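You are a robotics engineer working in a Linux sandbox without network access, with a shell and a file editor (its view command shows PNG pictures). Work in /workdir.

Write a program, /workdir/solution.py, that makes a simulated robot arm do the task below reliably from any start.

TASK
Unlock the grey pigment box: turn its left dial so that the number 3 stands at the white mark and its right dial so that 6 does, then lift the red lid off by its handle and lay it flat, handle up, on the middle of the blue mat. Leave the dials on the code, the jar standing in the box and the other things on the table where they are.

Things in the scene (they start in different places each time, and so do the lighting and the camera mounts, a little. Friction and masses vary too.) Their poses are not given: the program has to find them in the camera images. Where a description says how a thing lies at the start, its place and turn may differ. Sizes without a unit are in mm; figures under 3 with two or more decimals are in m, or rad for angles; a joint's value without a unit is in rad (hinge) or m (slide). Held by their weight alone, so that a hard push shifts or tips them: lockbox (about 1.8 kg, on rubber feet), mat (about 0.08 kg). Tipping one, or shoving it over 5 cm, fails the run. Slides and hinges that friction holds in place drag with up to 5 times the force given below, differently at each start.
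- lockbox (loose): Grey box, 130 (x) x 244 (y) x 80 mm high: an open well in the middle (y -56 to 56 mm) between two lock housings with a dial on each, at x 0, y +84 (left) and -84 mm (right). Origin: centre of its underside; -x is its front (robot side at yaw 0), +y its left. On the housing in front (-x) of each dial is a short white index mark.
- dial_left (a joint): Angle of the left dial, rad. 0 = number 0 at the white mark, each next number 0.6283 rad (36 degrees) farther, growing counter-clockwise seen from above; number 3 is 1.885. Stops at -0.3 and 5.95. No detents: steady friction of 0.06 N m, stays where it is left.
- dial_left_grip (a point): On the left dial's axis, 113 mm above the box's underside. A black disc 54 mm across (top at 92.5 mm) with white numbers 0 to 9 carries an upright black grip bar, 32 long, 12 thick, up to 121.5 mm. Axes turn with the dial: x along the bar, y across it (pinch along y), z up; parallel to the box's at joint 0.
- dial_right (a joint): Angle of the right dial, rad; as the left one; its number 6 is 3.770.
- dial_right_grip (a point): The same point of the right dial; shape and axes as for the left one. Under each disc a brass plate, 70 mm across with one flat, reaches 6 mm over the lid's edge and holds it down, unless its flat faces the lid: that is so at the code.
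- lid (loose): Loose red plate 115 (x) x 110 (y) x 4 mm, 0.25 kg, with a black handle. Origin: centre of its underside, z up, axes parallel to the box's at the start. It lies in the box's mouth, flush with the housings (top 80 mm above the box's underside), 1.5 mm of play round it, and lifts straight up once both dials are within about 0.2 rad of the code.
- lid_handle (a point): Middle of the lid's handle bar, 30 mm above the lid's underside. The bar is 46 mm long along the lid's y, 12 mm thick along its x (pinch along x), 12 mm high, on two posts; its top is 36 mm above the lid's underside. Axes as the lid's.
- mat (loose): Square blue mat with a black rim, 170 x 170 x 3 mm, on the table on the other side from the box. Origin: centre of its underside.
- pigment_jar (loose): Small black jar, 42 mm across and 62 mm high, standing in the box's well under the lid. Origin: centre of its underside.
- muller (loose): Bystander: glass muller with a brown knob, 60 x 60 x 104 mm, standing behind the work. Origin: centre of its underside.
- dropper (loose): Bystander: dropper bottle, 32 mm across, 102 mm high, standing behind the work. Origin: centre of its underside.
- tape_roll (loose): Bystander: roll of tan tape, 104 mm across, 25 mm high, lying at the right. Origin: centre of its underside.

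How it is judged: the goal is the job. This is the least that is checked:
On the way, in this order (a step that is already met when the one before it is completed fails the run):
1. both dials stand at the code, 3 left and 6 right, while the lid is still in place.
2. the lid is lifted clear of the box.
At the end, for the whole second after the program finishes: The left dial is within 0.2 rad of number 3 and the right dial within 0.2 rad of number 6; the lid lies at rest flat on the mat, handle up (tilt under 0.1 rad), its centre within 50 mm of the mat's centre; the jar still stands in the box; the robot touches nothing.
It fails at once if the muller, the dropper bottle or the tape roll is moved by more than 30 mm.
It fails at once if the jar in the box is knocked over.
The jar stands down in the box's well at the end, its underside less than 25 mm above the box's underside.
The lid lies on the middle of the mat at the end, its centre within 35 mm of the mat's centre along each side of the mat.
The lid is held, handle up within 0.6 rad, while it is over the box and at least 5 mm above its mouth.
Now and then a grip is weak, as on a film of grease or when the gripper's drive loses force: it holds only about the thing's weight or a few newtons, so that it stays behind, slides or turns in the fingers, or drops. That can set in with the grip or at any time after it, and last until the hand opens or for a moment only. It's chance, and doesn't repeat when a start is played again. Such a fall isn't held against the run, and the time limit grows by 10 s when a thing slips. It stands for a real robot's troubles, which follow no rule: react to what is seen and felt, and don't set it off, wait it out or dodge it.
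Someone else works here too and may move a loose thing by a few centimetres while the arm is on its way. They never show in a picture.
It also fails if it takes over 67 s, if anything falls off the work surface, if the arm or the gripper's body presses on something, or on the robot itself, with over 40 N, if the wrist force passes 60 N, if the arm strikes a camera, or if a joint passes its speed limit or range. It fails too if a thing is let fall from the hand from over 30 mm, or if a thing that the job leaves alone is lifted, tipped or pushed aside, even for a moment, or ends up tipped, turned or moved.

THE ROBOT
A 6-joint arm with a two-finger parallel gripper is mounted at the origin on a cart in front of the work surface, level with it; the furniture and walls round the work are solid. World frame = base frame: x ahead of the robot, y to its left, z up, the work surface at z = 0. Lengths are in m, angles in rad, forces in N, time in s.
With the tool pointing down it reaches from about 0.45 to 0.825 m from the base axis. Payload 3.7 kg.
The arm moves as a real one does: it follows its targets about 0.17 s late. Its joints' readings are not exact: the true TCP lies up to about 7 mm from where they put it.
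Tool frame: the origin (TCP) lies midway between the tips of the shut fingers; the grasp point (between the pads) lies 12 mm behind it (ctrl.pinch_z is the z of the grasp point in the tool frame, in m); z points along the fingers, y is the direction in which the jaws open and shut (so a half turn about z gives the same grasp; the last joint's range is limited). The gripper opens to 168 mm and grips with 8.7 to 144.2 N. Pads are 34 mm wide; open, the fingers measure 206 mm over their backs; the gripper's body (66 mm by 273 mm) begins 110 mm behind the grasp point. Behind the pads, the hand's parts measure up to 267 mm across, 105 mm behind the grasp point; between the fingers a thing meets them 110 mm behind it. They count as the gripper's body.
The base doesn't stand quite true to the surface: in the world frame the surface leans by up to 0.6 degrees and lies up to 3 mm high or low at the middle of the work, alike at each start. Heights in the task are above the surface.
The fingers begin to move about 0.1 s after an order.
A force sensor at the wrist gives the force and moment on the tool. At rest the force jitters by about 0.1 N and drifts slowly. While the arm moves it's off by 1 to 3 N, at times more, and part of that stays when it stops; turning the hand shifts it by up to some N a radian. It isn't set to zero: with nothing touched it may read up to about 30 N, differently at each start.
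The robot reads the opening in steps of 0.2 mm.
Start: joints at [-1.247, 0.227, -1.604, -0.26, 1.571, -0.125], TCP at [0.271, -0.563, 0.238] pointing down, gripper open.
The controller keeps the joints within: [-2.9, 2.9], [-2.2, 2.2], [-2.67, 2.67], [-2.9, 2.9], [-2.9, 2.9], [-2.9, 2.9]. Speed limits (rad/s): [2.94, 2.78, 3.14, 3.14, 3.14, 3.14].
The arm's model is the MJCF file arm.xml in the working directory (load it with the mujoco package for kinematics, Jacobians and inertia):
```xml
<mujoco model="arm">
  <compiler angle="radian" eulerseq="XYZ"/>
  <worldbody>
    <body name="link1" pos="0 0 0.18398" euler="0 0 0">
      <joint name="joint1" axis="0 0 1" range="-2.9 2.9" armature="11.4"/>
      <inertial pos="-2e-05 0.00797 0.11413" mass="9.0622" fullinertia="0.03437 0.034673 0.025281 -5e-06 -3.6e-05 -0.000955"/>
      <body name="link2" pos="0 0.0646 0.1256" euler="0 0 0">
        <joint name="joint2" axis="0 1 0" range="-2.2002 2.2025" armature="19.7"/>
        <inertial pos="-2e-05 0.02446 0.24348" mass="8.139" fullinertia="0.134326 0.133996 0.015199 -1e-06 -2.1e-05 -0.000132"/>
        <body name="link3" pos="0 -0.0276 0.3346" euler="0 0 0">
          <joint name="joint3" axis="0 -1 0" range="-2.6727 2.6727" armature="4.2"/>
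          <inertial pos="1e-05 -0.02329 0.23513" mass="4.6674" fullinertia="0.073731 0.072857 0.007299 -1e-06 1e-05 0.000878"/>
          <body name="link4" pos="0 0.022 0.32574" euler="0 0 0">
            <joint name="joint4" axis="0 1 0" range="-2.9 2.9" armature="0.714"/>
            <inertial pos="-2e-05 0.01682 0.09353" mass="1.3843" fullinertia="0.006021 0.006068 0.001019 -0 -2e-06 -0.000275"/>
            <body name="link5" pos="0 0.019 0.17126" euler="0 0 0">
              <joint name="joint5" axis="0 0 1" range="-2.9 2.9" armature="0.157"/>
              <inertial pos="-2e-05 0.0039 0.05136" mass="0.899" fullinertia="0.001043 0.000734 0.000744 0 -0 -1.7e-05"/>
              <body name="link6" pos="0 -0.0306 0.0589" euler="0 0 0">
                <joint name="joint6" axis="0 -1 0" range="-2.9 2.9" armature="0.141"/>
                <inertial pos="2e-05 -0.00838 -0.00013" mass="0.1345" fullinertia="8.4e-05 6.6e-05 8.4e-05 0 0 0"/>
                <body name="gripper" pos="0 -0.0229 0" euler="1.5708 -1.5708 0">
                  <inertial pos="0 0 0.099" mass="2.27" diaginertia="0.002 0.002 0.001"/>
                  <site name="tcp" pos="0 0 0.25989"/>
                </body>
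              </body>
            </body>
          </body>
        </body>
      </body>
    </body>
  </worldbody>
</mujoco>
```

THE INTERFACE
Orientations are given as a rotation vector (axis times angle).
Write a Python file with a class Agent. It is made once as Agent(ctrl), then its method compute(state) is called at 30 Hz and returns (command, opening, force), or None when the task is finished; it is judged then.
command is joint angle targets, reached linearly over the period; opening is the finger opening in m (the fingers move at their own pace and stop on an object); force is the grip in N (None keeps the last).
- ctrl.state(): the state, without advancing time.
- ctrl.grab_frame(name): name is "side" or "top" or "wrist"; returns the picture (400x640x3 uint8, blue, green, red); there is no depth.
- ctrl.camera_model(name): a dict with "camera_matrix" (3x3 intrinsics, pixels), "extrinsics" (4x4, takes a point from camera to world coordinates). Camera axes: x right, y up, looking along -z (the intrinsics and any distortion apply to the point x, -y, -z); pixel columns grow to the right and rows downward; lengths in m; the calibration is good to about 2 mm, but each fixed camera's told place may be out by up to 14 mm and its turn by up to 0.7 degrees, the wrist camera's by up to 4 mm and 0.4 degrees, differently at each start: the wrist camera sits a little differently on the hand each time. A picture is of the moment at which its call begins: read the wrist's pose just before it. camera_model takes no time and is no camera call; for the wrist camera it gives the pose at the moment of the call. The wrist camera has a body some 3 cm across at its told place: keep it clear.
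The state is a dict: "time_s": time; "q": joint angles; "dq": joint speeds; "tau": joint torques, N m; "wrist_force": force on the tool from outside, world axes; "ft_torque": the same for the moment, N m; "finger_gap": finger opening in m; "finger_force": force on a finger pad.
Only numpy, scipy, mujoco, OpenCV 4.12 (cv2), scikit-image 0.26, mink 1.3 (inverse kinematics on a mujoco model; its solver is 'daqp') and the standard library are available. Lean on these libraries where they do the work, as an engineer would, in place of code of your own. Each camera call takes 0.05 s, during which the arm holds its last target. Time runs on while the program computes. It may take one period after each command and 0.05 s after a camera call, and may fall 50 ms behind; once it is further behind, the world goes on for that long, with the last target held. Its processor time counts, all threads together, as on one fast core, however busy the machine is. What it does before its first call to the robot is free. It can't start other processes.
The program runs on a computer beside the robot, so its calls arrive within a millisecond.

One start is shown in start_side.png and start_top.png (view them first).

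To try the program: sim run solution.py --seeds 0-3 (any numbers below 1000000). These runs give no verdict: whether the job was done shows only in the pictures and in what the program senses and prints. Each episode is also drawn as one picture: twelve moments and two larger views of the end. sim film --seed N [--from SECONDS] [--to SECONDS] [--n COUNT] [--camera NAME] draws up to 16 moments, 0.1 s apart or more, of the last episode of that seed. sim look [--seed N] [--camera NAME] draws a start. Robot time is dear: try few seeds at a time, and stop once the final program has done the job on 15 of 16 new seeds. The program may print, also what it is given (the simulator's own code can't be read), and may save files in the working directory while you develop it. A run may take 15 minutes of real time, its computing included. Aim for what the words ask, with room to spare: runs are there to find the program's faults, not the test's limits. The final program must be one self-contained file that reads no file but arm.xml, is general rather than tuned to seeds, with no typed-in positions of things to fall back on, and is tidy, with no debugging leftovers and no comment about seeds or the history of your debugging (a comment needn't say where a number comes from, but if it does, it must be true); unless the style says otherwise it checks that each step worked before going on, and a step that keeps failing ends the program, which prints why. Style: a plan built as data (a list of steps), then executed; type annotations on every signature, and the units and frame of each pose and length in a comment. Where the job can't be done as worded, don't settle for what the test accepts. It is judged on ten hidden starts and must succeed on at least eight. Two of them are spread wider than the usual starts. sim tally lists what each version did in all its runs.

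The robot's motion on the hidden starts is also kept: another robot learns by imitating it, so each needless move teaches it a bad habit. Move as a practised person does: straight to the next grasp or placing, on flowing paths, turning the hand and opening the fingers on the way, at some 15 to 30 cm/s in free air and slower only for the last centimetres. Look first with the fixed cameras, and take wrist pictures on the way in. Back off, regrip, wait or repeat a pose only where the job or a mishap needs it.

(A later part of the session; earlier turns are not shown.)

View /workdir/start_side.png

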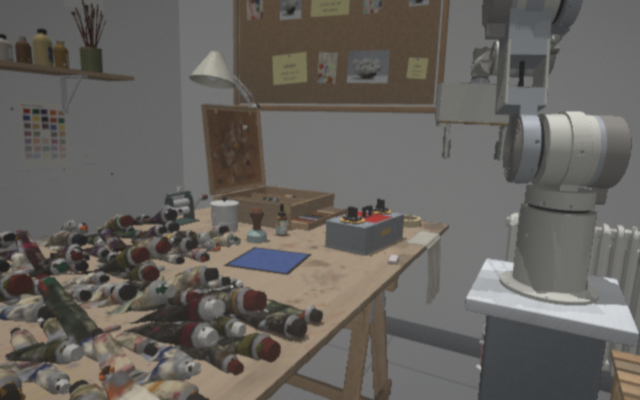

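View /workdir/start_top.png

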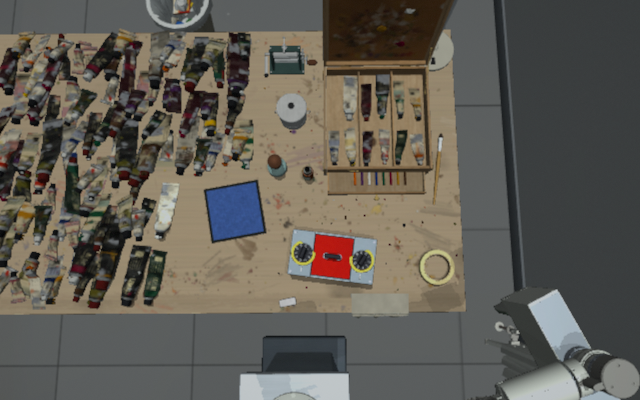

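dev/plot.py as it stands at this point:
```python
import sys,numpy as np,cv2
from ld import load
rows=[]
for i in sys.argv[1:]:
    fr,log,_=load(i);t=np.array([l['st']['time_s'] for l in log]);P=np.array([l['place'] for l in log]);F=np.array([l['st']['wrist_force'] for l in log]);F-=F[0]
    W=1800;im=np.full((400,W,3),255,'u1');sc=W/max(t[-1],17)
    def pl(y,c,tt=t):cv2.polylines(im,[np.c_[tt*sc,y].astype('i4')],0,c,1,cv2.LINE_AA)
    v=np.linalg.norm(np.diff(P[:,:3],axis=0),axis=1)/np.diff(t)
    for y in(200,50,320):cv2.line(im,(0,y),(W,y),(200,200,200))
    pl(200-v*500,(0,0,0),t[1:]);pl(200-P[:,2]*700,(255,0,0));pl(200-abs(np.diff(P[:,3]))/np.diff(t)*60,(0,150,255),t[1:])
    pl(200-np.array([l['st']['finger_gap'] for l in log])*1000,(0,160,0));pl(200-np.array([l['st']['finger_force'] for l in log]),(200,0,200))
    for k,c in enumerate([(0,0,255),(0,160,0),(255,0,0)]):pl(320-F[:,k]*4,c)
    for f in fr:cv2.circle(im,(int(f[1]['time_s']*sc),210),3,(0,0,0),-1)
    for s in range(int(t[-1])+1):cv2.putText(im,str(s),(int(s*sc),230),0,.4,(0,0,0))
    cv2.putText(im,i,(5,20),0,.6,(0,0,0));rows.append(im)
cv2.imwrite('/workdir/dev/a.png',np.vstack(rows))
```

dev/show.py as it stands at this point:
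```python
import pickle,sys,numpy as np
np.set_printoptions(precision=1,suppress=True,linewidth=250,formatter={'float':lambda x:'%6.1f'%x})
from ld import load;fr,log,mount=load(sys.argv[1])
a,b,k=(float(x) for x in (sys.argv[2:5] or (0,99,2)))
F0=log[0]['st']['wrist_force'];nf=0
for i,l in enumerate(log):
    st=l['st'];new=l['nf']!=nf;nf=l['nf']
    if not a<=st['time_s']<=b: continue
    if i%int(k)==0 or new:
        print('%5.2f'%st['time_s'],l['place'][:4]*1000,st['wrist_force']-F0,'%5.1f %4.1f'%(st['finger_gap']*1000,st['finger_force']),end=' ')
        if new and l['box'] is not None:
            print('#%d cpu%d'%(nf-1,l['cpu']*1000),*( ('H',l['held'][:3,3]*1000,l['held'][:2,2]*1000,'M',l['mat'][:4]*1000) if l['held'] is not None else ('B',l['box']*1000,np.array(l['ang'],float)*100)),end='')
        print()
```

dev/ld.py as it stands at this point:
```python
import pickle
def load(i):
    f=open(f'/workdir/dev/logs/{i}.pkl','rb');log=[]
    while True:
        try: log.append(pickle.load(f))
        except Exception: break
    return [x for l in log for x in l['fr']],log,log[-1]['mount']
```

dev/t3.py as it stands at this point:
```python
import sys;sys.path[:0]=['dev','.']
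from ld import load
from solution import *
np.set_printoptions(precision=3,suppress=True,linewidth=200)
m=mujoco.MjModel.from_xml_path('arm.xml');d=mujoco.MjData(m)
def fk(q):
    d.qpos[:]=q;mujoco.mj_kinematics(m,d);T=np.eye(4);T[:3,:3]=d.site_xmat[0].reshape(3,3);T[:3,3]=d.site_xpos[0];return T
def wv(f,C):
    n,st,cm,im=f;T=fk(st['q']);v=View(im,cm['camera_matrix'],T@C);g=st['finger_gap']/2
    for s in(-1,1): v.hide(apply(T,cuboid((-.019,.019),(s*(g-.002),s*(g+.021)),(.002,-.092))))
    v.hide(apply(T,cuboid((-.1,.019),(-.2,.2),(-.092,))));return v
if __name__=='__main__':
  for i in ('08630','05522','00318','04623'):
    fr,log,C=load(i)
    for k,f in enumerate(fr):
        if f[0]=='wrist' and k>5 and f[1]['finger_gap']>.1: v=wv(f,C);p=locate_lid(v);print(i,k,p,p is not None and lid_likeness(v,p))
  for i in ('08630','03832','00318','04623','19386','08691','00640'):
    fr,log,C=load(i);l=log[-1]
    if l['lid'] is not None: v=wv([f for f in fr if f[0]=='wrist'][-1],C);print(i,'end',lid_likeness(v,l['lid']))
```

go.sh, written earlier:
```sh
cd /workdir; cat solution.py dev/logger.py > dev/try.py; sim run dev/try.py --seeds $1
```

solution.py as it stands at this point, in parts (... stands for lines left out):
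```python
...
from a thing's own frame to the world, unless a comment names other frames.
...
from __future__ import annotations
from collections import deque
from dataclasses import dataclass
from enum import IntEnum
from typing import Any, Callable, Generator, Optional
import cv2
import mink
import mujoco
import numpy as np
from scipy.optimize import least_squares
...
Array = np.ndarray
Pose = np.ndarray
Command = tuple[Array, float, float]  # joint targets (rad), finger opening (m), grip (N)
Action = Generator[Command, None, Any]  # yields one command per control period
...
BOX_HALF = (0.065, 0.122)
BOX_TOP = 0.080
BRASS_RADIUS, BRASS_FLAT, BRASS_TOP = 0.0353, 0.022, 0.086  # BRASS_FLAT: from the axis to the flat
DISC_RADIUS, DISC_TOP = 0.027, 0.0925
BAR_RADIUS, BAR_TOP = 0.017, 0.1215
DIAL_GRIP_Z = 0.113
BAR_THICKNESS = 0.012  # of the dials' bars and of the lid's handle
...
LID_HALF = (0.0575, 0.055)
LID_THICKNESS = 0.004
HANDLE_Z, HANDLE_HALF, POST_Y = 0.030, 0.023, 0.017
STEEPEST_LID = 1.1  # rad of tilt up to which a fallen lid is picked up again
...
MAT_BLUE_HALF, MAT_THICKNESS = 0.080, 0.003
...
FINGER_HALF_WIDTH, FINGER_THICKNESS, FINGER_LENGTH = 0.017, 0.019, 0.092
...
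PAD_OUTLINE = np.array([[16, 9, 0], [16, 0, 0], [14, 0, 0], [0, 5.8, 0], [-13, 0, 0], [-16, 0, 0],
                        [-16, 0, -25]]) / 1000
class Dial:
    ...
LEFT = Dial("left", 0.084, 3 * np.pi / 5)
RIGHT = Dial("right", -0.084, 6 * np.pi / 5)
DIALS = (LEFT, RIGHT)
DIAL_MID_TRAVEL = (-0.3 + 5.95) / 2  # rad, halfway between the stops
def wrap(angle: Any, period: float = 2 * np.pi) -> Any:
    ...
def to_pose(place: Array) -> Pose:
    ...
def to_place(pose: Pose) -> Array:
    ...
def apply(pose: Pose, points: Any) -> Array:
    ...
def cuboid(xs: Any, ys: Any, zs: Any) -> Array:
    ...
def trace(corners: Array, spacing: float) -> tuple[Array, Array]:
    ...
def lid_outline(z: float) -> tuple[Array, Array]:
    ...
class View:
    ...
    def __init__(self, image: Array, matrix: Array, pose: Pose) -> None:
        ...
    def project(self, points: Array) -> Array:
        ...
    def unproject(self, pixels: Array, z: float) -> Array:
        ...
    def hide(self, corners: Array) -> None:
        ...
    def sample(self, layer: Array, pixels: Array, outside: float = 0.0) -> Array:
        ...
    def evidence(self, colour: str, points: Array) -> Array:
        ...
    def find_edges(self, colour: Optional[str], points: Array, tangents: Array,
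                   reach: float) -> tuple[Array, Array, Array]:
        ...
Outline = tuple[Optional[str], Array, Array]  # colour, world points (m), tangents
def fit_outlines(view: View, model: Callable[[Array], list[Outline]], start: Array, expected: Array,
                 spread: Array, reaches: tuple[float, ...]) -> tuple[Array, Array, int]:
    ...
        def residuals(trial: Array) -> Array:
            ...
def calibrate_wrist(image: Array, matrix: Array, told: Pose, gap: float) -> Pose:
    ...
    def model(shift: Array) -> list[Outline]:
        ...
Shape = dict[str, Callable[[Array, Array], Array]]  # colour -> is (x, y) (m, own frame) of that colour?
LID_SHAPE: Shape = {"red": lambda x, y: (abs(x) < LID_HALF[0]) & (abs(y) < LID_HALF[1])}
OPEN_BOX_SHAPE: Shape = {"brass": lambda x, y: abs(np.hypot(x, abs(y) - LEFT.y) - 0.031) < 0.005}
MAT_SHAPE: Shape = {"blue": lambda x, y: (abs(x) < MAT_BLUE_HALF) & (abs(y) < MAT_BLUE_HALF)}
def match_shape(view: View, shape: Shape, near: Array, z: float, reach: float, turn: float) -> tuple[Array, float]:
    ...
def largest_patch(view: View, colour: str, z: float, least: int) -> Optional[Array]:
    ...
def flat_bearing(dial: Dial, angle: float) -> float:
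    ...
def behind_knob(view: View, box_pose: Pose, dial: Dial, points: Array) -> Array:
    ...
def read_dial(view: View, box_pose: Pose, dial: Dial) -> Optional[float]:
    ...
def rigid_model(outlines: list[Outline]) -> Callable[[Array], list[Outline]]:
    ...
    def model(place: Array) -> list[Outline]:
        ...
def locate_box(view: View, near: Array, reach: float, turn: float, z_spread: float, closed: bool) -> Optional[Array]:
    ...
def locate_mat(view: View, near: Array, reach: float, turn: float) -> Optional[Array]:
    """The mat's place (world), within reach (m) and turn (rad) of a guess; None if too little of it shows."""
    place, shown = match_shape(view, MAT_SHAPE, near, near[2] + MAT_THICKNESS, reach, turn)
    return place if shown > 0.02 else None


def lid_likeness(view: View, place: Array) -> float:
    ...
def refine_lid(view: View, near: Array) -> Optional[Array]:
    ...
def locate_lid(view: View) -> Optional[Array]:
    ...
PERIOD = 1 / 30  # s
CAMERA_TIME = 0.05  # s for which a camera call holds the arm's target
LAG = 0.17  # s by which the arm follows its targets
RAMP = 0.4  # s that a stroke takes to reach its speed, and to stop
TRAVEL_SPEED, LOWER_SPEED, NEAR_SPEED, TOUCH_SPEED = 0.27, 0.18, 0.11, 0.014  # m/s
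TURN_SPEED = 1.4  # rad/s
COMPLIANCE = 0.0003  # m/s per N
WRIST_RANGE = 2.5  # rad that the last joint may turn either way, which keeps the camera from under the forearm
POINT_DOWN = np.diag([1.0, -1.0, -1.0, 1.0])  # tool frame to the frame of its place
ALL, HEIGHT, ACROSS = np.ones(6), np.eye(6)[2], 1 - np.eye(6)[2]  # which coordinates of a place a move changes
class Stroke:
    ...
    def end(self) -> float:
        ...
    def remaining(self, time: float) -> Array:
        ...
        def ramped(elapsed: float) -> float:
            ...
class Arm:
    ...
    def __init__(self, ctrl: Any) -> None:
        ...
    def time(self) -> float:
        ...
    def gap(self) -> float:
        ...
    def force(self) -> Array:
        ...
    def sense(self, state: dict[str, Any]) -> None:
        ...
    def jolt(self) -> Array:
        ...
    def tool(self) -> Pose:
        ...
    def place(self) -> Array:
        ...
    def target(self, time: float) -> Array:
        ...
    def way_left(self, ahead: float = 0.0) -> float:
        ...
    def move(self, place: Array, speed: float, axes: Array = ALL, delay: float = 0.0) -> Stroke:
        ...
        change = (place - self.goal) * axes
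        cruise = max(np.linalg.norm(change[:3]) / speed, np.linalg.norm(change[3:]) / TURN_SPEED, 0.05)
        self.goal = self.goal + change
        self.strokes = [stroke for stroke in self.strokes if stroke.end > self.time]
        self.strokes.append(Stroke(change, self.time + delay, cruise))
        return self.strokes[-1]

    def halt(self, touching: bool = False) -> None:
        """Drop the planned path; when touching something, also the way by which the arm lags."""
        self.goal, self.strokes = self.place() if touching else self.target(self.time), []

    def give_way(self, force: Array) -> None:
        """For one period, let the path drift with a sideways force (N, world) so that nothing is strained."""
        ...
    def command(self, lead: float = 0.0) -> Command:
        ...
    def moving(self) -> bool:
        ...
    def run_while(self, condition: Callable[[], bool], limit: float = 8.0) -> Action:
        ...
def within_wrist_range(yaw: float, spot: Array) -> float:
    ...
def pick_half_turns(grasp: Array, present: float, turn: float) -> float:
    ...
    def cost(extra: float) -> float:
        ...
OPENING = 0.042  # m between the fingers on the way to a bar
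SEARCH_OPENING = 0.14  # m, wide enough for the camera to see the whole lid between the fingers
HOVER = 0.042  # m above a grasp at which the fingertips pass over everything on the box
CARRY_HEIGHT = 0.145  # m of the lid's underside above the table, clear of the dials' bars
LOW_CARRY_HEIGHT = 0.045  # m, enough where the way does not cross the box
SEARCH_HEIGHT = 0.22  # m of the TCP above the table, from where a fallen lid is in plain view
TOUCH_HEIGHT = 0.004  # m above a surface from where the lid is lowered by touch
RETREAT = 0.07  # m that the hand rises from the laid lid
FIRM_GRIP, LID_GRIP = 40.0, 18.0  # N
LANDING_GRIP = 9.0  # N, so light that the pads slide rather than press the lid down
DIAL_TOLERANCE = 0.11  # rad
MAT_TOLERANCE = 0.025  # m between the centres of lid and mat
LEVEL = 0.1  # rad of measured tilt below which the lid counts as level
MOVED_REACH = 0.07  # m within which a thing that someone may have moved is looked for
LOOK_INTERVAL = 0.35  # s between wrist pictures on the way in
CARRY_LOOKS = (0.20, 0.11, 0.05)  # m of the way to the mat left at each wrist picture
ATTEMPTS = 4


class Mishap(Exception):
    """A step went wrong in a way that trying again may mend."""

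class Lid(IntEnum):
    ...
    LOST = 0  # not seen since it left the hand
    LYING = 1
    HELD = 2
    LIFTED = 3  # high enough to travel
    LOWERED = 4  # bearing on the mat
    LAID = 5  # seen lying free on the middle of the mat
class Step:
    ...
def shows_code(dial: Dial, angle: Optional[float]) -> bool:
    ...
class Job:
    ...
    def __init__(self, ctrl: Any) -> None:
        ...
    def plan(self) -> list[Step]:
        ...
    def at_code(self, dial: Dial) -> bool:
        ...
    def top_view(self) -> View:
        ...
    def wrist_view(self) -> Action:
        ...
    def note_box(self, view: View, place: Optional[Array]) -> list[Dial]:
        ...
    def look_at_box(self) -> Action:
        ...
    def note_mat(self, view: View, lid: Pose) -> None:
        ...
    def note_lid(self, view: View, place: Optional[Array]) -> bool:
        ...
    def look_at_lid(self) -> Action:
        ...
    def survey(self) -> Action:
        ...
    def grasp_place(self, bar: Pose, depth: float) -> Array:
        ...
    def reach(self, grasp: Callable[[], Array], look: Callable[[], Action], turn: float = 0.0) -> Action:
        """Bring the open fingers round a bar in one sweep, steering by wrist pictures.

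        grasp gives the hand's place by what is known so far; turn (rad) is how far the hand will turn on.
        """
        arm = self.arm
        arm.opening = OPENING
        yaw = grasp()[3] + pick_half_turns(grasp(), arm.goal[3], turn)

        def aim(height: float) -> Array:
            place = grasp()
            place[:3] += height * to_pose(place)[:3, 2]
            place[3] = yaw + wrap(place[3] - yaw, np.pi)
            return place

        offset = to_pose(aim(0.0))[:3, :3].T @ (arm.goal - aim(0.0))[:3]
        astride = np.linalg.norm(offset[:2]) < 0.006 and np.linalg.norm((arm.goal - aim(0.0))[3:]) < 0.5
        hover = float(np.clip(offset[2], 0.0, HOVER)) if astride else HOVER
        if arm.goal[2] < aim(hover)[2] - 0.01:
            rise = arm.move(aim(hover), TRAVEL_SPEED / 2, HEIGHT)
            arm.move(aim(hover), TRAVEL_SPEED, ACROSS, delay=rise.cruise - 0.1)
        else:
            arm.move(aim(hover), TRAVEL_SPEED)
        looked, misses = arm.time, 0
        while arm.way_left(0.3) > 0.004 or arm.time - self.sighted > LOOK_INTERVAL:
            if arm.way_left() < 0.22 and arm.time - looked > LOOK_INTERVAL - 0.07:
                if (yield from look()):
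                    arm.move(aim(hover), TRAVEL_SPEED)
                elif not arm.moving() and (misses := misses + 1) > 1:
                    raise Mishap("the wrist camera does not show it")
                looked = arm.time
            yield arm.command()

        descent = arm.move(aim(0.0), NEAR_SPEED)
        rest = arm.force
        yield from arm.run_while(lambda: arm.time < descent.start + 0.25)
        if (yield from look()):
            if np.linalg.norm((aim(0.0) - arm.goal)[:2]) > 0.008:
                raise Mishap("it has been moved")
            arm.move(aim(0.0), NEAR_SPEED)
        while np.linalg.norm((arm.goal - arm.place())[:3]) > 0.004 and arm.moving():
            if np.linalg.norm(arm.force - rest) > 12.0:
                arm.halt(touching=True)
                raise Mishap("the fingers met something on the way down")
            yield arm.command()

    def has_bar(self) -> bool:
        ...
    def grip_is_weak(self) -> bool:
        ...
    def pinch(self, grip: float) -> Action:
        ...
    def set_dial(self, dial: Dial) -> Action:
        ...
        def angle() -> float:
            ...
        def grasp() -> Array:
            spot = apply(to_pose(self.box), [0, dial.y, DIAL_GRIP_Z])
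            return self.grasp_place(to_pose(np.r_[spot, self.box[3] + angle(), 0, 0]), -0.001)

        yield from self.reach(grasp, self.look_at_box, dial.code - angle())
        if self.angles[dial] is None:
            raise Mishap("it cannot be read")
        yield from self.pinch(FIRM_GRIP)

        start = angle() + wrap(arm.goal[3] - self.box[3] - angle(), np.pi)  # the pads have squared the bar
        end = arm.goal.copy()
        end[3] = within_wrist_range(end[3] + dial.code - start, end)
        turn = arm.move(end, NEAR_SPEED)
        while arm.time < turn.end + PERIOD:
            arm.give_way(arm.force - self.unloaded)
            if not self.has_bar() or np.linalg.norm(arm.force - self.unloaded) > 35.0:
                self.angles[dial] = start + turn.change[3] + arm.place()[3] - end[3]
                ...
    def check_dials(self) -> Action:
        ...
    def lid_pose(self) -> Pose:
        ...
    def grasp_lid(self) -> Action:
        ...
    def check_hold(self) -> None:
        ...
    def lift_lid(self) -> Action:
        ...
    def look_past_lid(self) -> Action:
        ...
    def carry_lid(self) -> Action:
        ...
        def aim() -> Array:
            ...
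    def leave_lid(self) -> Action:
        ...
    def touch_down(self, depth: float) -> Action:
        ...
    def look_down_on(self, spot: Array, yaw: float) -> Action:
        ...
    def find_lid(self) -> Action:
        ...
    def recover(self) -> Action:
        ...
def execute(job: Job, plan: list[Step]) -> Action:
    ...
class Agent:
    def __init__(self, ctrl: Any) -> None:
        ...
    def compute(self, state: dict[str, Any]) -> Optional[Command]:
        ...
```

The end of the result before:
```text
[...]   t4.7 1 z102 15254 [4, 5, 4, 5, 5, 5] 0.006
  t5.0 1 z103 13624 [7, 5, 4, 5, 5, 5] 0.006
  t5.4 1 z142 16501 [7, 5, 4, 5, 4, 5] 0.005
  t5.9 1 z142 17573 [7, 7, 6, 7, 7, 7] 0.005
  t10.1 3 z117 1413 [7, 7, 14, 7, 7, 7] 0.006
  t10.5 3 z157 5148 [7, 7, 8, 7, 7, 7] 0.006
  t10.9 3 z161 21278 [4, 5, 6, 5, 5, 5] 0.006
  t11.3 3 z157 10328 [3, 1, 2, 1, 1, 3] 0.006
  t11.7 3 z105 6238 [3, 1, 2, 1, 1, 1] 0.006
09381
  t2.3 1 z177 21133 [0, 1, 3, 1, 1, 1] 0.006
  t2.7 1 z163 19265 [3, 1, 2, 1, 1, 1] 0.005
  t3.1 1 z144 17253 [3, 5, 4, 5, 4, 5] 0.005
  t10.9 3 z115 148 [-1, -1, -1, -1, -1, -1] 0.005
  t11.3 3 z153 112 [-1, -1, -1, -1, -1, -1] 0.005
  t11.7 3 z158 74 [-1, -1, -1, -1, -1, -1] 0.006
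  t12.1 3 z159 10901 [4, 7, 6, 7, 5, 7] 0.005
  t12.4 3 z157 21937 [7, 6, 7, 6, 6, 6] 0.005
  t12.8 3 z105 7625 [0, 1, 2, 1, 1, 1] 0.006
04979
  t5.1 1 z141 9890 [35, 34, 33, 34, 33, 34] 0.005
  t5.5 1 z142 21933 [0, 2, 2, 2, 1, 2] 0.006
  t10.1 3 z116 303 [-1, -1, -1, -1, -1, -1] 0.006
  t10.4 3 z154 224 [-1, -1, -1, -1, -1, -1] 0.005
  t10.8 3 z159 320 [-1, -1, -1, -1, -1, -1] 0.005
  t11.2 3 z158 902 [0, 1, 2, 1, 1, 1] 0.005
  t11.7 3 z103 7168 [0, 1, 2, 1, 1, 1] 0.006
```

```bash
cd /workdir; sed -i 's/shown > 0.02/shown > 0.03/' solution.py; cat > dev/fault.py <<'E'

_B=Agent
class Agent(_B):
    a=None;t0=None;t1=None
    def compute(s,st):
        j=s.job
        if s.a is None and j.box is not None and j.arm.way_left()<0.06 and st['time_s']>1:
            s.a=1;d=np.array([.025,-.025,0,.1,0,0]);j.box=j.box+d;j.arm.move(j.arm.goal+d,.27);print('box shifted',st['time_s'])
        r=super().compute(st)
        if s.t0 is None and st['finger_force']>30 and abs(st['dq'][5])>.5: s.t0=st['time_s'];print('dial loose',s.t0)
        if r is not None and s.t0 is not None and s.t0>0:
            if r[1]>0: s.t0=-1
            else: r=(r[0],.024,r[2])
        if s.t1 is None and j.stage==3: s.t1=st['time_s']+0.12;print('drop',s.t1)
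        if r is not None and s.t1 is not None and s.t1<st['time_s']<s.t1+0.13: r=(r[0],0.0155,r[2])
        return r
E
cat solution.py dev/logger.py dev/fault.py > dev/try.py; sim run dev/try.py --seeds 30-31
```

```text
seed 30: ran (21.43 s, 0.22 s of it while the program computed)
  peaks (forces smoothed over 0.04 s; joint_speed as a share of its limit): {'wrist_N': 22.01, 'joint_speed': 0.6}
  printed:
    log 03765
    box shifted 2.725
    2.9 s, set the right dial: it has been moved.
    dial loose 4.3583
    4.5 s, set the right dial: the dial does not follow the hand.
    drop 12.7617
    13.1 s, carry the lid to the mat: the lid has slipped from the fingers.
    Done: the dials are on the code and the lid lies on the mat.
    end angles [-0.0024 -0.0199] lid-mat [0.3586 0.3492 3.9521] box [ 0.5383  0.1076 -0.0025  0.0172] mat [ 0.5185 -0.1538]
seed 31: ran (20.77 s, 0.05 s of it while the program computed)
  peaks (forces smoothed over 0.04 s; joint_speed as a share of its limit): {'wrist_N': 20.24, 'joint_speed': 0.54}; upsets: ['mat was moved 18 mm at 16.4 s']
  printed:
    log 17909
    box shifted 1.8833
    2.1 s, set the right dial: it has been moved.
    dial loose 3.5833
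    3.8 s, set the right dial: the dial does not follow the hand.
    drop 11.819999999999999
    12.2 s, carry the lid to the mat: the lid has slipped from the fingers.
    Done: the dials are on the code and the lid lies on the mat.
    end angles [ 0.015  -0.0024] lid-mat [-0.0863  0.046   2.2332] box [ 0.5168 -0.1675 -0.0026 -0.0242] mat [0.5888 0.1731]
seed 30 drawn, picture: /workdir/pics/film_26_30.png
seed 31 drawn, picture: /workdir/pics/film_26_31.png
2 run
```

```bash
cd /workdir; python dev/plot.py 03765 17909; sim film --seed 30 --from 12.6 --to 20 --n 12 --camera wrist; python dev/show.py 03765 2.5 6.5 3
```

View /workdir/dev/a.png

View /workdir/pics/film_26_31.png

```text
picture: /workdir/pics/part_1_30.png
 2.56 [ 489.2  -72.1  162.0 -577.8] [  -0.1   -0.6   -0.6]  42.1  0.0 
 2.66 [ 500.7  -48.2  158.6 -555.4] [  -1.3   -0.4   -0.2]  42.1  0.0 
 2.76 [ 514.4  -22.6  153.9 -539.1] [  -1.1   -0.6    1.7]  42.1  0.0 
 2.91 [ 534.2   10.8  141.0 -521.8] [   0.9    3.3    1.7]  42.1  0.0 #4 cpu64 B [ 540.5  112.4   -5.8   32.9    3.1    1.5] [ 263.3  261.6]
 3.01 [ 543.8   20.7  129.3 -505.6] [   2.0    3.1    0.5]  42.1  0.0 
 3.11 [ 547.1   22.0  121.9 -499.0] [   0.9   -0.4   -2.3]  42.1  0.0 
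 3.21 [ 548.5   22.0  123.6 -498.1] [   0.4   -0.1   -0.0]  42.1  0.0 
 3.29 [ 548.8   23.1  127.0 -496.3] [  -0.1   -0.4    2.0]  42.1  0.0 #5 cpu40 B [ 539.1  109.3   -2.2   28.6   -0.6    1.4] [ 263.3  261.6]
 3.36 [ 547.6   24.9  127.0 -495.4] [  -0.6    0.7    1.4]  42.1  0.0 
 3.46 [ 546.1   27.0  122.6 -493.6] [  -0.1    0.6    1.7]  42.1  0.0 
 3.56 [ 544.1   27.5  112.8 -493.5] [   0.2   -0.2    0.3]  42.1  0.0 
 3.66 [ 541.7   27.5  103.3 -494.1] [   0.0    0.4   -1.1]  42.1  0.0 
 3.76 [ 540.9   26.5   99.6 -495.8] [  -0.3   -0.1   -1.5]  42.1  0.0 
 3.86 [ 541.5   25.7   99.9 -497.2] [  -0.4    0.1   -0.2]  32.4  0.0 
 3.96 [ 541.8   25.4  100.4 -497.6] [  -0.2    0.2   -0.1]  17.6  0.0 
 4.06 [ 541.8   25.2  100.5 -497.6] [  -0.3    1.0   -0.3]  11.8 39.9 
 4.16 [ 541.8   25.2  100.5 -497.3] [   0.0    0.9   -0.2]  11.8 40.0 
 4.26 [ 541.8   25.2  100.5 -486.9] [   0.1    1.0   -0.2]  11.8 40.0 
 4.36 [ 541.8   25.3  100.5 -444.9] [  -0.1    1.7    0.2]  11.8 40.0 
 4.46 [ 541.8   25.3  100.5 -361.3] [   0.9    0.0    0.3]  11.8 40.0 
 4.56 [ 541.8   25.3  100.5 -243.0] [   0.8   -0.4   -0.2]  20.7  0.0 
 4.66 [ 541.6   24.8  100.4 -215.9] [  -0.4    0.0   -0.0]  25.3  0.0 
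 4.76 [ 541.6   24.6  100.5 -260.4] [  -0.7    0.2    0.4]  37.6  0.0 
 4.86 [ 541.6   24.7  100.5 -277.7] [  -0.4   -0.0   -0.1]  41.5  0.0 
 4.96 [ 541.6   24.9  100.5 -282.9] [  -0.2    0.2    0.1]  41.9  0.0 
 5.11 [ 541.6   25.2  100.5 -284.5] [  -0.2   -0.1   -0.2]  42.1  0.0 #6 cpu71 B [ 538.9  109.1   -2.4   30.0   -1.0    1.6] [ 261.6  275.5]
 5.26 [ 541.7   25.3  100.7 -284.9] [  -0.3    0.0   -0.2]  42.1  0.0 
 5.36 [ 541.7   25.3  100.7 -294.8] [  -0.3    0.0   -0.5]  42.1  0.0 
 5.46 [ 541.7   25.3  100.7 -314.7] [   0.6    0.2   -0.2]  42.1  0.0 
 5.54 [ 541.7   25.3  100.5 -333.2] [   0.1    0.1   -0.5]  42.1  0.0 #7 cpu68 B [ 539.0  109.0   -2.4   28.5   -2.4    2.1] [ 259.8  275.5]
 5.66 [ 541.6   25.4  100.3 -349.3] [  -0.1   -0.2   -0.1]  42.1  0.0 
 5.76 [ 541.6   25.3  100.2 -354.2] [   0.2    0.1   -0.2]  36.7  0.0 
 5.86 [ 541.5   25.3  100.2 -356.1] [  -0.0    0.2   -0.0]  22.6  0.0 
 5.96 [ 541.6   25.3  100.2 -357.3] [  -0.2    1.1    0.1]  11.8 40.0 
 6.06 [ 541.6   25.3  100.2 -357.5] [  -0.3    0.9    0.1]  11.8 40.0 
 6.16 [ 541.6   25.3  100.2 -354.0] [  -0.2    0.9   -0.0]  11.8 40.0 
 6.26 [ 541.6   25.4  100.2 -323.8] [   0.1    0.4   -1.2]  11.8 40.0 
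 6.36 [ 541.6   25.4  100.2 -254.5] [   0.3    1.4   -1.0]  11.8 40.0 
 6.46 [ 541.6   25.4  100.2 -146.2] [  -0.3    3.0   -0.7]  11.8 40.0
```

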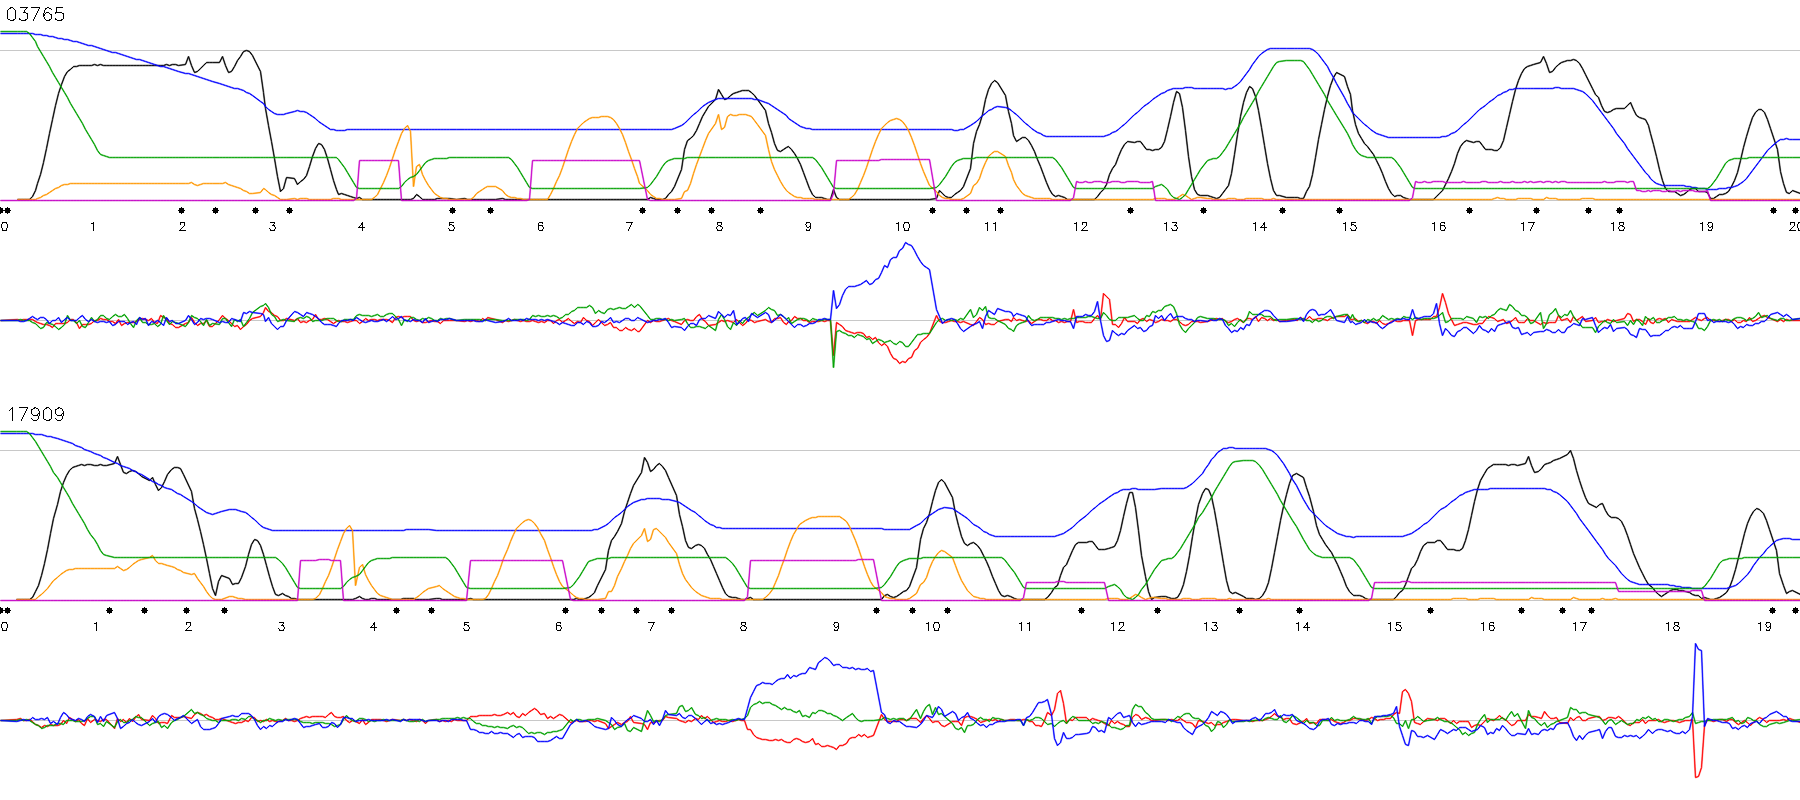

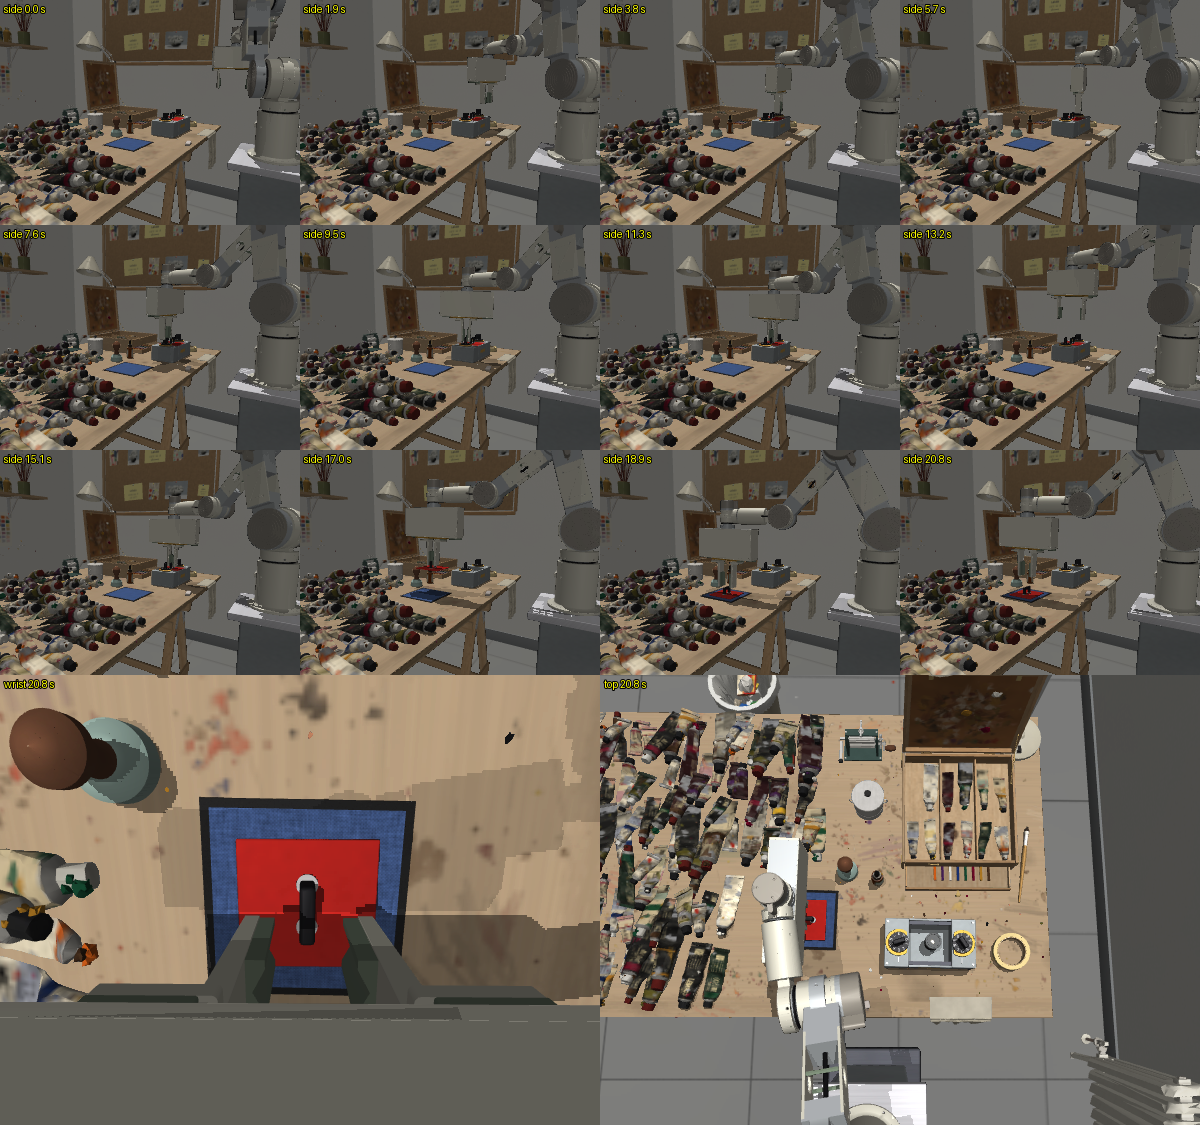

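```bash
cd /workdir; python dev/show.py 03765 7.0 11.8 3; cat > dev/stat.py <<'E'
import sys,numpy as np
from ld import load
from t3 import *
for i in sys.argv[1:]:
    fr,log,C=load(i);F=np.array([l['st']['wrist_force'] for l in log]);ff=np.array([l['st']['finger_force'] for l in log])
    on=np.nonzero((ff[1:]>3)&(ff[:-1]<=3))[0]+1;told=np.linalg.inv(fk(fr[0][1]['q']))@fr[0][2]['extrinsics']
    B=[l['box'] for l in log if l['fr'] and l['box'] is not None]
    print(i,'cal',np.round((C-told)[:3,3]*1000,1),'pinch N',[round(float(np.linalg.norm(F[k-1:k+4,:2]-F[k-4,:2],axis=1).max()),1) for k in on],'box drift',np.round((B[-1]-B[4])[[0,1,3]]*1000,1),'cpu',max(round(l['cpu']*1000) for l in log[3:]))
E
cd dev; ln -sf ../arm.xml .; PYTHONPATH=.. python stat.py 03765 17909 18422 10578 07157 22517 03294 01311 09381 04979 2>&1 | tail -12
```

```text
 7.06 [ 541.6   25.5  100.2  595.3] [  -2.6    3.9   -0.0]  11.8 40.0 
 7.16 [ 541.6   25.5  100.2  635.3] [  -3.0    3.7    0.3]  11.8 40.0 
 7.24 [ 541.6   25.5  100.2  648.4] [  -0.1    1.2   -0.5]  12.5  0.0 #8 cpu54 B [ 538.6  109.7   -2.1   32.1    3.2    2.6] [ 265.0  373.3]
 7.31 [ 541.7   25.3  100.3  653.4] [  -0.2    0.1   -0.0]  19.3  0.0 
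 7.41 [ 541.7   25.3  100.3  655.7] [  -0.1    0.2    0.2]  33.8  0.0 
 7.51 [ 540.7   25.3  100.6  656.5] [  -0.1    0.1   -1.9]  40.9  0.0 
 7.62 [ 540.2   25.5  106.6  654.6] [  -1.1    0.1   -1.9]  41.9  0.0 #9 cpu61 B [ 538.7  109.7   -1.6   30.4    2.5    2.6] [ 265.0  373.3]
 7.66 [ 540.3   26.0  109.9  649.7] [  -0.2    0.3   -2.6]  41.9  0.0 
 7.76 [ 541.5   29.2  121.7  620.7] [  -0.1   -1.9   -0.9]  42.1  0.0 
 7.86 [ 542.1   39.1  133.3  548.0] [   0.2   -1.9    0.5]  42.1  0.0 
 8.01 [ 542.2   65.9  143.5  372.6] [  -1.1   -2.7    0.3]  42.1  0.0 #10 cpu60 B [ 539.1  110.7   -2.1   22.7   -5.3    1.8] [ 265.0  373.3]
 8.11 [ 541.3   86.9  145.2  245.9] [  -0.3    0.1    0.6]  42.1  0.0 
 8.21 [ 540.5  107.6  145.4  105.0] [  -0.7   -0.7    2.3]  42.1  0.0 
 8.31 [ 539.9  129.4  145.0  -36.6] [  -1.4   -0.8    0.3]  42.1  0.0 
 8.41 [ 539.5  151.1  144.3 -177.2] [  -0.0    1.5    1.6]  42.1  0.0 
 8.56 [ 538.7  179.2  139.6 -352.5] [   0.2    2.3    1.9]  42.1  0.0 #11 cpu62 B [ 537.2  109.6   -2.4   18.8   -1.1   -0.6] [ 265.0  376.7]
 8.66 [ 538.1  190.3  132.4 -419.1] [   0.4    2.4   -0.1]  42.1  0.0 
 8.76 [ 538.8  194.7  123.7 -450.2] [  -0.6    0.8    1.0]  42.1  0.0 
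 8.86 [ 537.9  195.0  113.3 -462.6] [  -0.2   -0.8   -1.1]  42.1  0.0 
 8.96 [ 536.4  194.6  105.2 -467.6] [   0.4    0.5   -1.2]  42.1  0.0 
 9.06 [ 535.7  194.0  101.4 -470.3] [  -0.6   -0.5   -0.9]  42.1  0.0 
 9.16 [ 536.0  193.7  101.1 -471.6] [  -0.4   -0.2    0.2]  36.7  0.0 
 9.26 [ 536.2  193.7  101.2 -472.0] [  -0.2    0.0    0.2]  22.6  0.0 
 9.36 [ 536.4  192.9  101.1 -472.4] [  -0.5   -2.8    3.0]  11.8 40.0 
 9.46 [ 536.4  193.0  101.0 -472.6] [  -2.6   -3.4    7.6]  11.8 40.0 
 9.56 [ 536.4  193.0  101.0 -477.6] [  -3.3   -4.3    8.4]  11.8 40.0 
 9.66 [ 536.4  193.0  101.0 -506.9] [  -3.3   -4.2    9.3]  11.8 40.0 
 9.76 [ 536.4  192.9  101.0 -576.4] [  -4.9   -5.8    9.2]  11.8 40.0 
 9.86 [ 536.4  192.8  101.0 -684.7] [  -6.5   -5.0   11.8]  11.8 40.0 
 9.96 [ 536.4  192.8  101.0 -813.9] [  -8.3   -5.1   15.2]  11.8 40.0 
10.06 [ 536.4  192.7  100.9 -949.2] [ -10.8   -5.4   17.4]  11.8 40.0 
10.16 [ 536.3  192.6  100.9 -1072.7] [  -9.6   -6.6   18.9]  11.8 40.0 
10.26 [ 536.1  192.6  100.9 -1162.8] [  -7.0   -3.7   15.8]  11.8 40.0 
10.36 [ 536.0  192.5  101.0 -1211.0] [  -4.4   -3.3   13.2]  11.8 40.0 
10.47 [ 535.9  192.6  100.9 -1230.7] [   1.1   -0.6    2.5]  12.5  0.0 #12 cpu40 B [ 538.1  108.4   -2.2   24.4   -4.0   -5.0] [ 188.3  375.0]
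10.51 [ 535.5  193.0  100.7 -1233.2] [  -0.5    0.1    0.9]  15.2  0.0 
10.61 [ 534.9  193.1  100.2 -1236.4] [  -0.5    0.0    0.1]  28.8  0.0 
10.71 [ 533.9  192.9   99.8 -1237.4] [  -0.3   -0.1   -0.9]  40.0  0.0 
10.86 [ 532.7  190.6  105.7 -1247.0] [  -1.0    2.7   -1.7]  41.9  0.0 #13 cpu40 B [ 538.1  108.3   -1.6   25.1   -2.6   -4.8] [ 186.5  376.7]
10.96 [ 534.4  183.1  116.5 -1276.6] [   0.7    3.2   -0.5]  42.1  0.0 
11.06 [ 537.0  166.8  127.2 -1338.4] [  -0.8    0.7    2.4]  42.1  0.0 
11.16 [ 539.3  144.1  133.1 -1418.6] [  -0.4   -0.2    2.8]  42.1  0.0 
11.24 [ 540.1  126.8  132.0 -1478.4] [   0.1   -1.1    2.1]  42.1  0.0 #14 cpu62 B [ 538.3  107.6   -2.5   17.2    6.8   -0.8] [ 188.3  375.0]
11.31 [ 540.3  116.6  127.9 -1512.6] [  -0.5   -2.3    1.8]  42.1  0.0 
11.41 [ 539.8  109.8  118.1 -1537.5] [   0.0   -0.9    1.3]  42.1  0.0 
11.51 [ 538.5  108.3  106.0 -1545.4] [  -0.1    1.0   -0.4]  42.1  0.0 
11.61 [ 537.6  107.9   96.5 -1548.8] [   0.0    0.1   -1.1]  42.1  0.0 
11.71 [ 537.5  107.7   91.4 -1551.2] [  -0.0    0.7   -0.6]  42.1  0.0 
Traceback (most recent call last):
  File "/workdir/dev/stat.py", line 3, in <module>
    from t3 import *
  File "/workdir/dev/t3.py", line 3, in <module>
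    from solution import *
  File "/workdir/solution.py", line 13, in <module>
    import cv2
ModuleNotFoundError: No module named 'cv2'
```

```bash
cd /workdir; mv dev/stat.py dev/summ.py; rm -rf dev/__pycache__; python - <<'E'
s=open('solution.py').read()
def rep(a,b):
    global s
    assert s.count(a)==1,(s.count(a),a);s=s.replace(a,b)
s=s.replace("touching=True","at_once=True")
rep("def halt(self, touching: bool","def halt(self, at_once: bool")
rep('"""Drop the planned path; when touching something, also the way by which the arm lags."""','"""Drop the planned path; at_once also drops the way by which the arm lags behind it."""')
rep("if touching else","if at_once else")
rep("""                raise Mishap("it has been moved")""","""                arm.halt(at_once=True)
                raise Mishap("it has been moved")""")
rep("arm.time < descent.start + 0.25)","arm.time < descent.start + LAST_LOOK)")
rep("CARRY_LOOKS = (","LAST_LOOK = 0.35  # s into the descent, when the hand is nearly still sideways and still above the bar\nCARRY_LOOKS = (")
rep("        looked, misses = arm.time, 0\n","        next_look, misses = arm.time + (0.0 if astride else RAMP), 0\n")
rep("arm.way_left() < 0.22 and arm.time - looked > LOOK_INTERVAL - 0.07:","arm.way_left() < SIGHT and arm.time >= next_look:")
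rep("""                looked = arm.time
            yield""","""                next_look = arm.time + LOOK_INTERVAL
            yield""")
rep("arm.time - self.sighted > LOOK_INTERVAL:","arm.time - self.sighted > LOOK_INTERVAL + 0.1:")
rep("LOOK_INTERVAL = 0.35  #","SIGHT = 0.22  # m from a grasp within which the wrist camera has the thing in view\nLOOK_INTERVAL = 0.28  #")
open('solution.py','w').write(s)
E
python dev/summ.py 03765 17909 18422 10578 07157 22517 03294 01311 09381 04979;  sh dev/go.sh 40-45 | grep -v drawn | tee dev/out.txt; python dev/summ.py $(grep ' log ' dev/out.txt | awk '{print $2}')
```

```text
03765 cal [ 2.6  1.  -1.9] pinch N [1.3, 0.9, 14.5, 3.0, 3.7] box drift [ -0.8  -1.7 -11.4] cpu 116
17909 cal [-1.3 -3.7  0.6] pinch N [1.3, 2.1, 6.0, 1.5, 1.0] box drift [-1.  -0.   1.6] cpu 94
18422 cal [1.1 0.5 1.2] pinch N [2.9, 5.3, 0.5, 0.4] box drift [-0.9 -0.5  2.3] cpu 65
10578 cal [-0.6 -0.3  0.9] pinch N [1.6, 7.3, 0.9] box drift [-0.3 -0.5  1.8] cpu 65
07157 cal [ 1.9  0.  -1.5] pinch N [4.0, 3.8, 0.8] box drift [-1.3 -1.5  0.5] cpu 72
22517 cal [ 2.2 -0.7  3.1] pinch N [7.2, 5.0, 0.3] box drift [-0.4 -0.3 -0.9] cpu 65
03294 cal [-2.6  4.  -1.3] pinch N [7.0, 4.7, 1.6] box drift [-1.2 -1.5  0.2] cpu 65
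01311 cal [ 2.5  3.6 -0.5] pinch N [6.3, 5.5, 0.4] box drift [-1.2 -1.5 -2.4] cpu 63
09381 cal [4.  1.3 1. ] pinch N [10.2, 9.9, 3.9] box drift [  0.3  -2.2 -14.5] cpu 69
04979 cal [ 0.4 -2.8 -1.3] pinch N [4.9, 5.5, 0.8] box drift [-1.4 -1.   0.9] cpu 75
seed 40: ran (15.51 s, 0.06 s of it while the program computed)
  peaks (forces smoothed over 0.04 s; joint_speed as a share of its limit): {'wrist_N': 19.02, 'joint_speed': 0.61}
  printed:
    log 03187
    Done: the dials are on the code and the lid lies on the mat.
    end angles [-0.0024 -0.0024] lid-mat [0.3611 0.0857 4.0524] box [ 0.4909 -0.1982 -0.0033 -0.2361] mat [0.4701 0.1257]
seed 41: ran (16.37 s)
  peaks (forces smoothed over 0.04 s; joint_speed as a share of its limit): {'wrist_N': 13.26, 'joint_speed': 0.64}; upsets: ['mat was moved 15 mm at 1.3 s']
  printed:
    log 07806
    Done: the dials are on the code and the lid lies on the mat.
    end angles [ 0.015  -0.0199] lid-mat [-0.3501 -0.3187  4.0566] box [ 0.4527  0.1969 -0.0035  0.1519] mat [ 0.5023 -0.2507]
seed 42: ran (15.48 s)
  peaks (forces smoothed over 0.04 s; joint_speed as a share of its limit): {'wrist_N': 21.11, 'joint_speed': 0.6}
  printed:
    log 13769
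    Done: the dials are on the code and the lid lies on the mat.
    end angles [ 0.015  -0.0024] lid-mat [-0.0895 -0.3168  3.0639] box [ 0.5077  0.15   -0.0029  0.086 ] mat [ 0.5219 -0.1485]
seed 43: ran (15.89 s, 0.11 s of it while the program computed)
  peaks (forces smoothed over 0.04 s; joint_speed as a share of its limit): {'wrist_N': 18.44, 'joint_speed': 0.61}
  printed:
    log 08887
    Done: the dials are on the code and the lid lies on the mat.
    end angles [ 0.015  -0.0199] lid-mat [-0.1659 -0.5538  4.8466] box [ 0.5175  0.1431 -0.0036  0.1569] mat [ 0.4835 -0.1819]
seed 44: ran (14.92 s, 0.07 s of it while the program computed)
  peaks (forces smoothed over 0.04 s; joint_speed as a share of its limit): {'wrist_N': 18.14, 'joint_speed': 0.66}
  printed:
    log 12582
    Done: the dials are on the code and the lid lies on the mat.
    end angles [-0.0024 -0.0199] lid-mat [0.0554 0.4939 4.1579] box [ 0.5008 -0.1285 -0.0029 -0.1621] mat [0.4324 0.2078]
seed 45: ran (16.18 s, 0.1 s of it while the program computed)
  peaks (forces smoothed over 0.04 s; joint_speed as a share of its limit): {'wrist_N': 16.86, 'joint_speed': 0.61}
  printed:
    log 08102
    Done: the dials are on the code and the lid lies on the mat.
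    end angles [-0.0024 -0.0024] lid-mat [-0.2345 -0.1811  3.4807] box [ 0.512   0.2051 -0.0027  0.2172] mat [ 0.4843 -0.194 ]
6 run
03187 cal [ 1.6  3.6 -3. ] pinch N [10.8, 1.0, 1.6] box drift [-1.1 -1.  -3.4] cpu 61
07806 cal [-0.9 -0.1  3.1] pinch N [7.8, 4.5, 0.8] box drift [-0.3 -0.   1.2] cpu 68
13769 cal [0.9 1.9 0.1] pinch N [6.1, 5.0, 0.6] box drift [-0.6 -1.2 -0.7] cpu 64
08887 cal [-2.3 -0.1  0.7] pinch N [15.3, 5.4, 1.5] box drift [-0.7 -1.2 -3.6] cpu 65
12582 cal [1.8 2.7 2.6] pinch N [13.5, 13.9, 1.9] box drift [ 0.2  0.6 -8.3] cpu 41
08102 cal [ 2.9  0.2 -1.6] pinch N [2.1, 1.4, 0.6] box drift [-0.9 -0.6 -1.3] cpu 72
```

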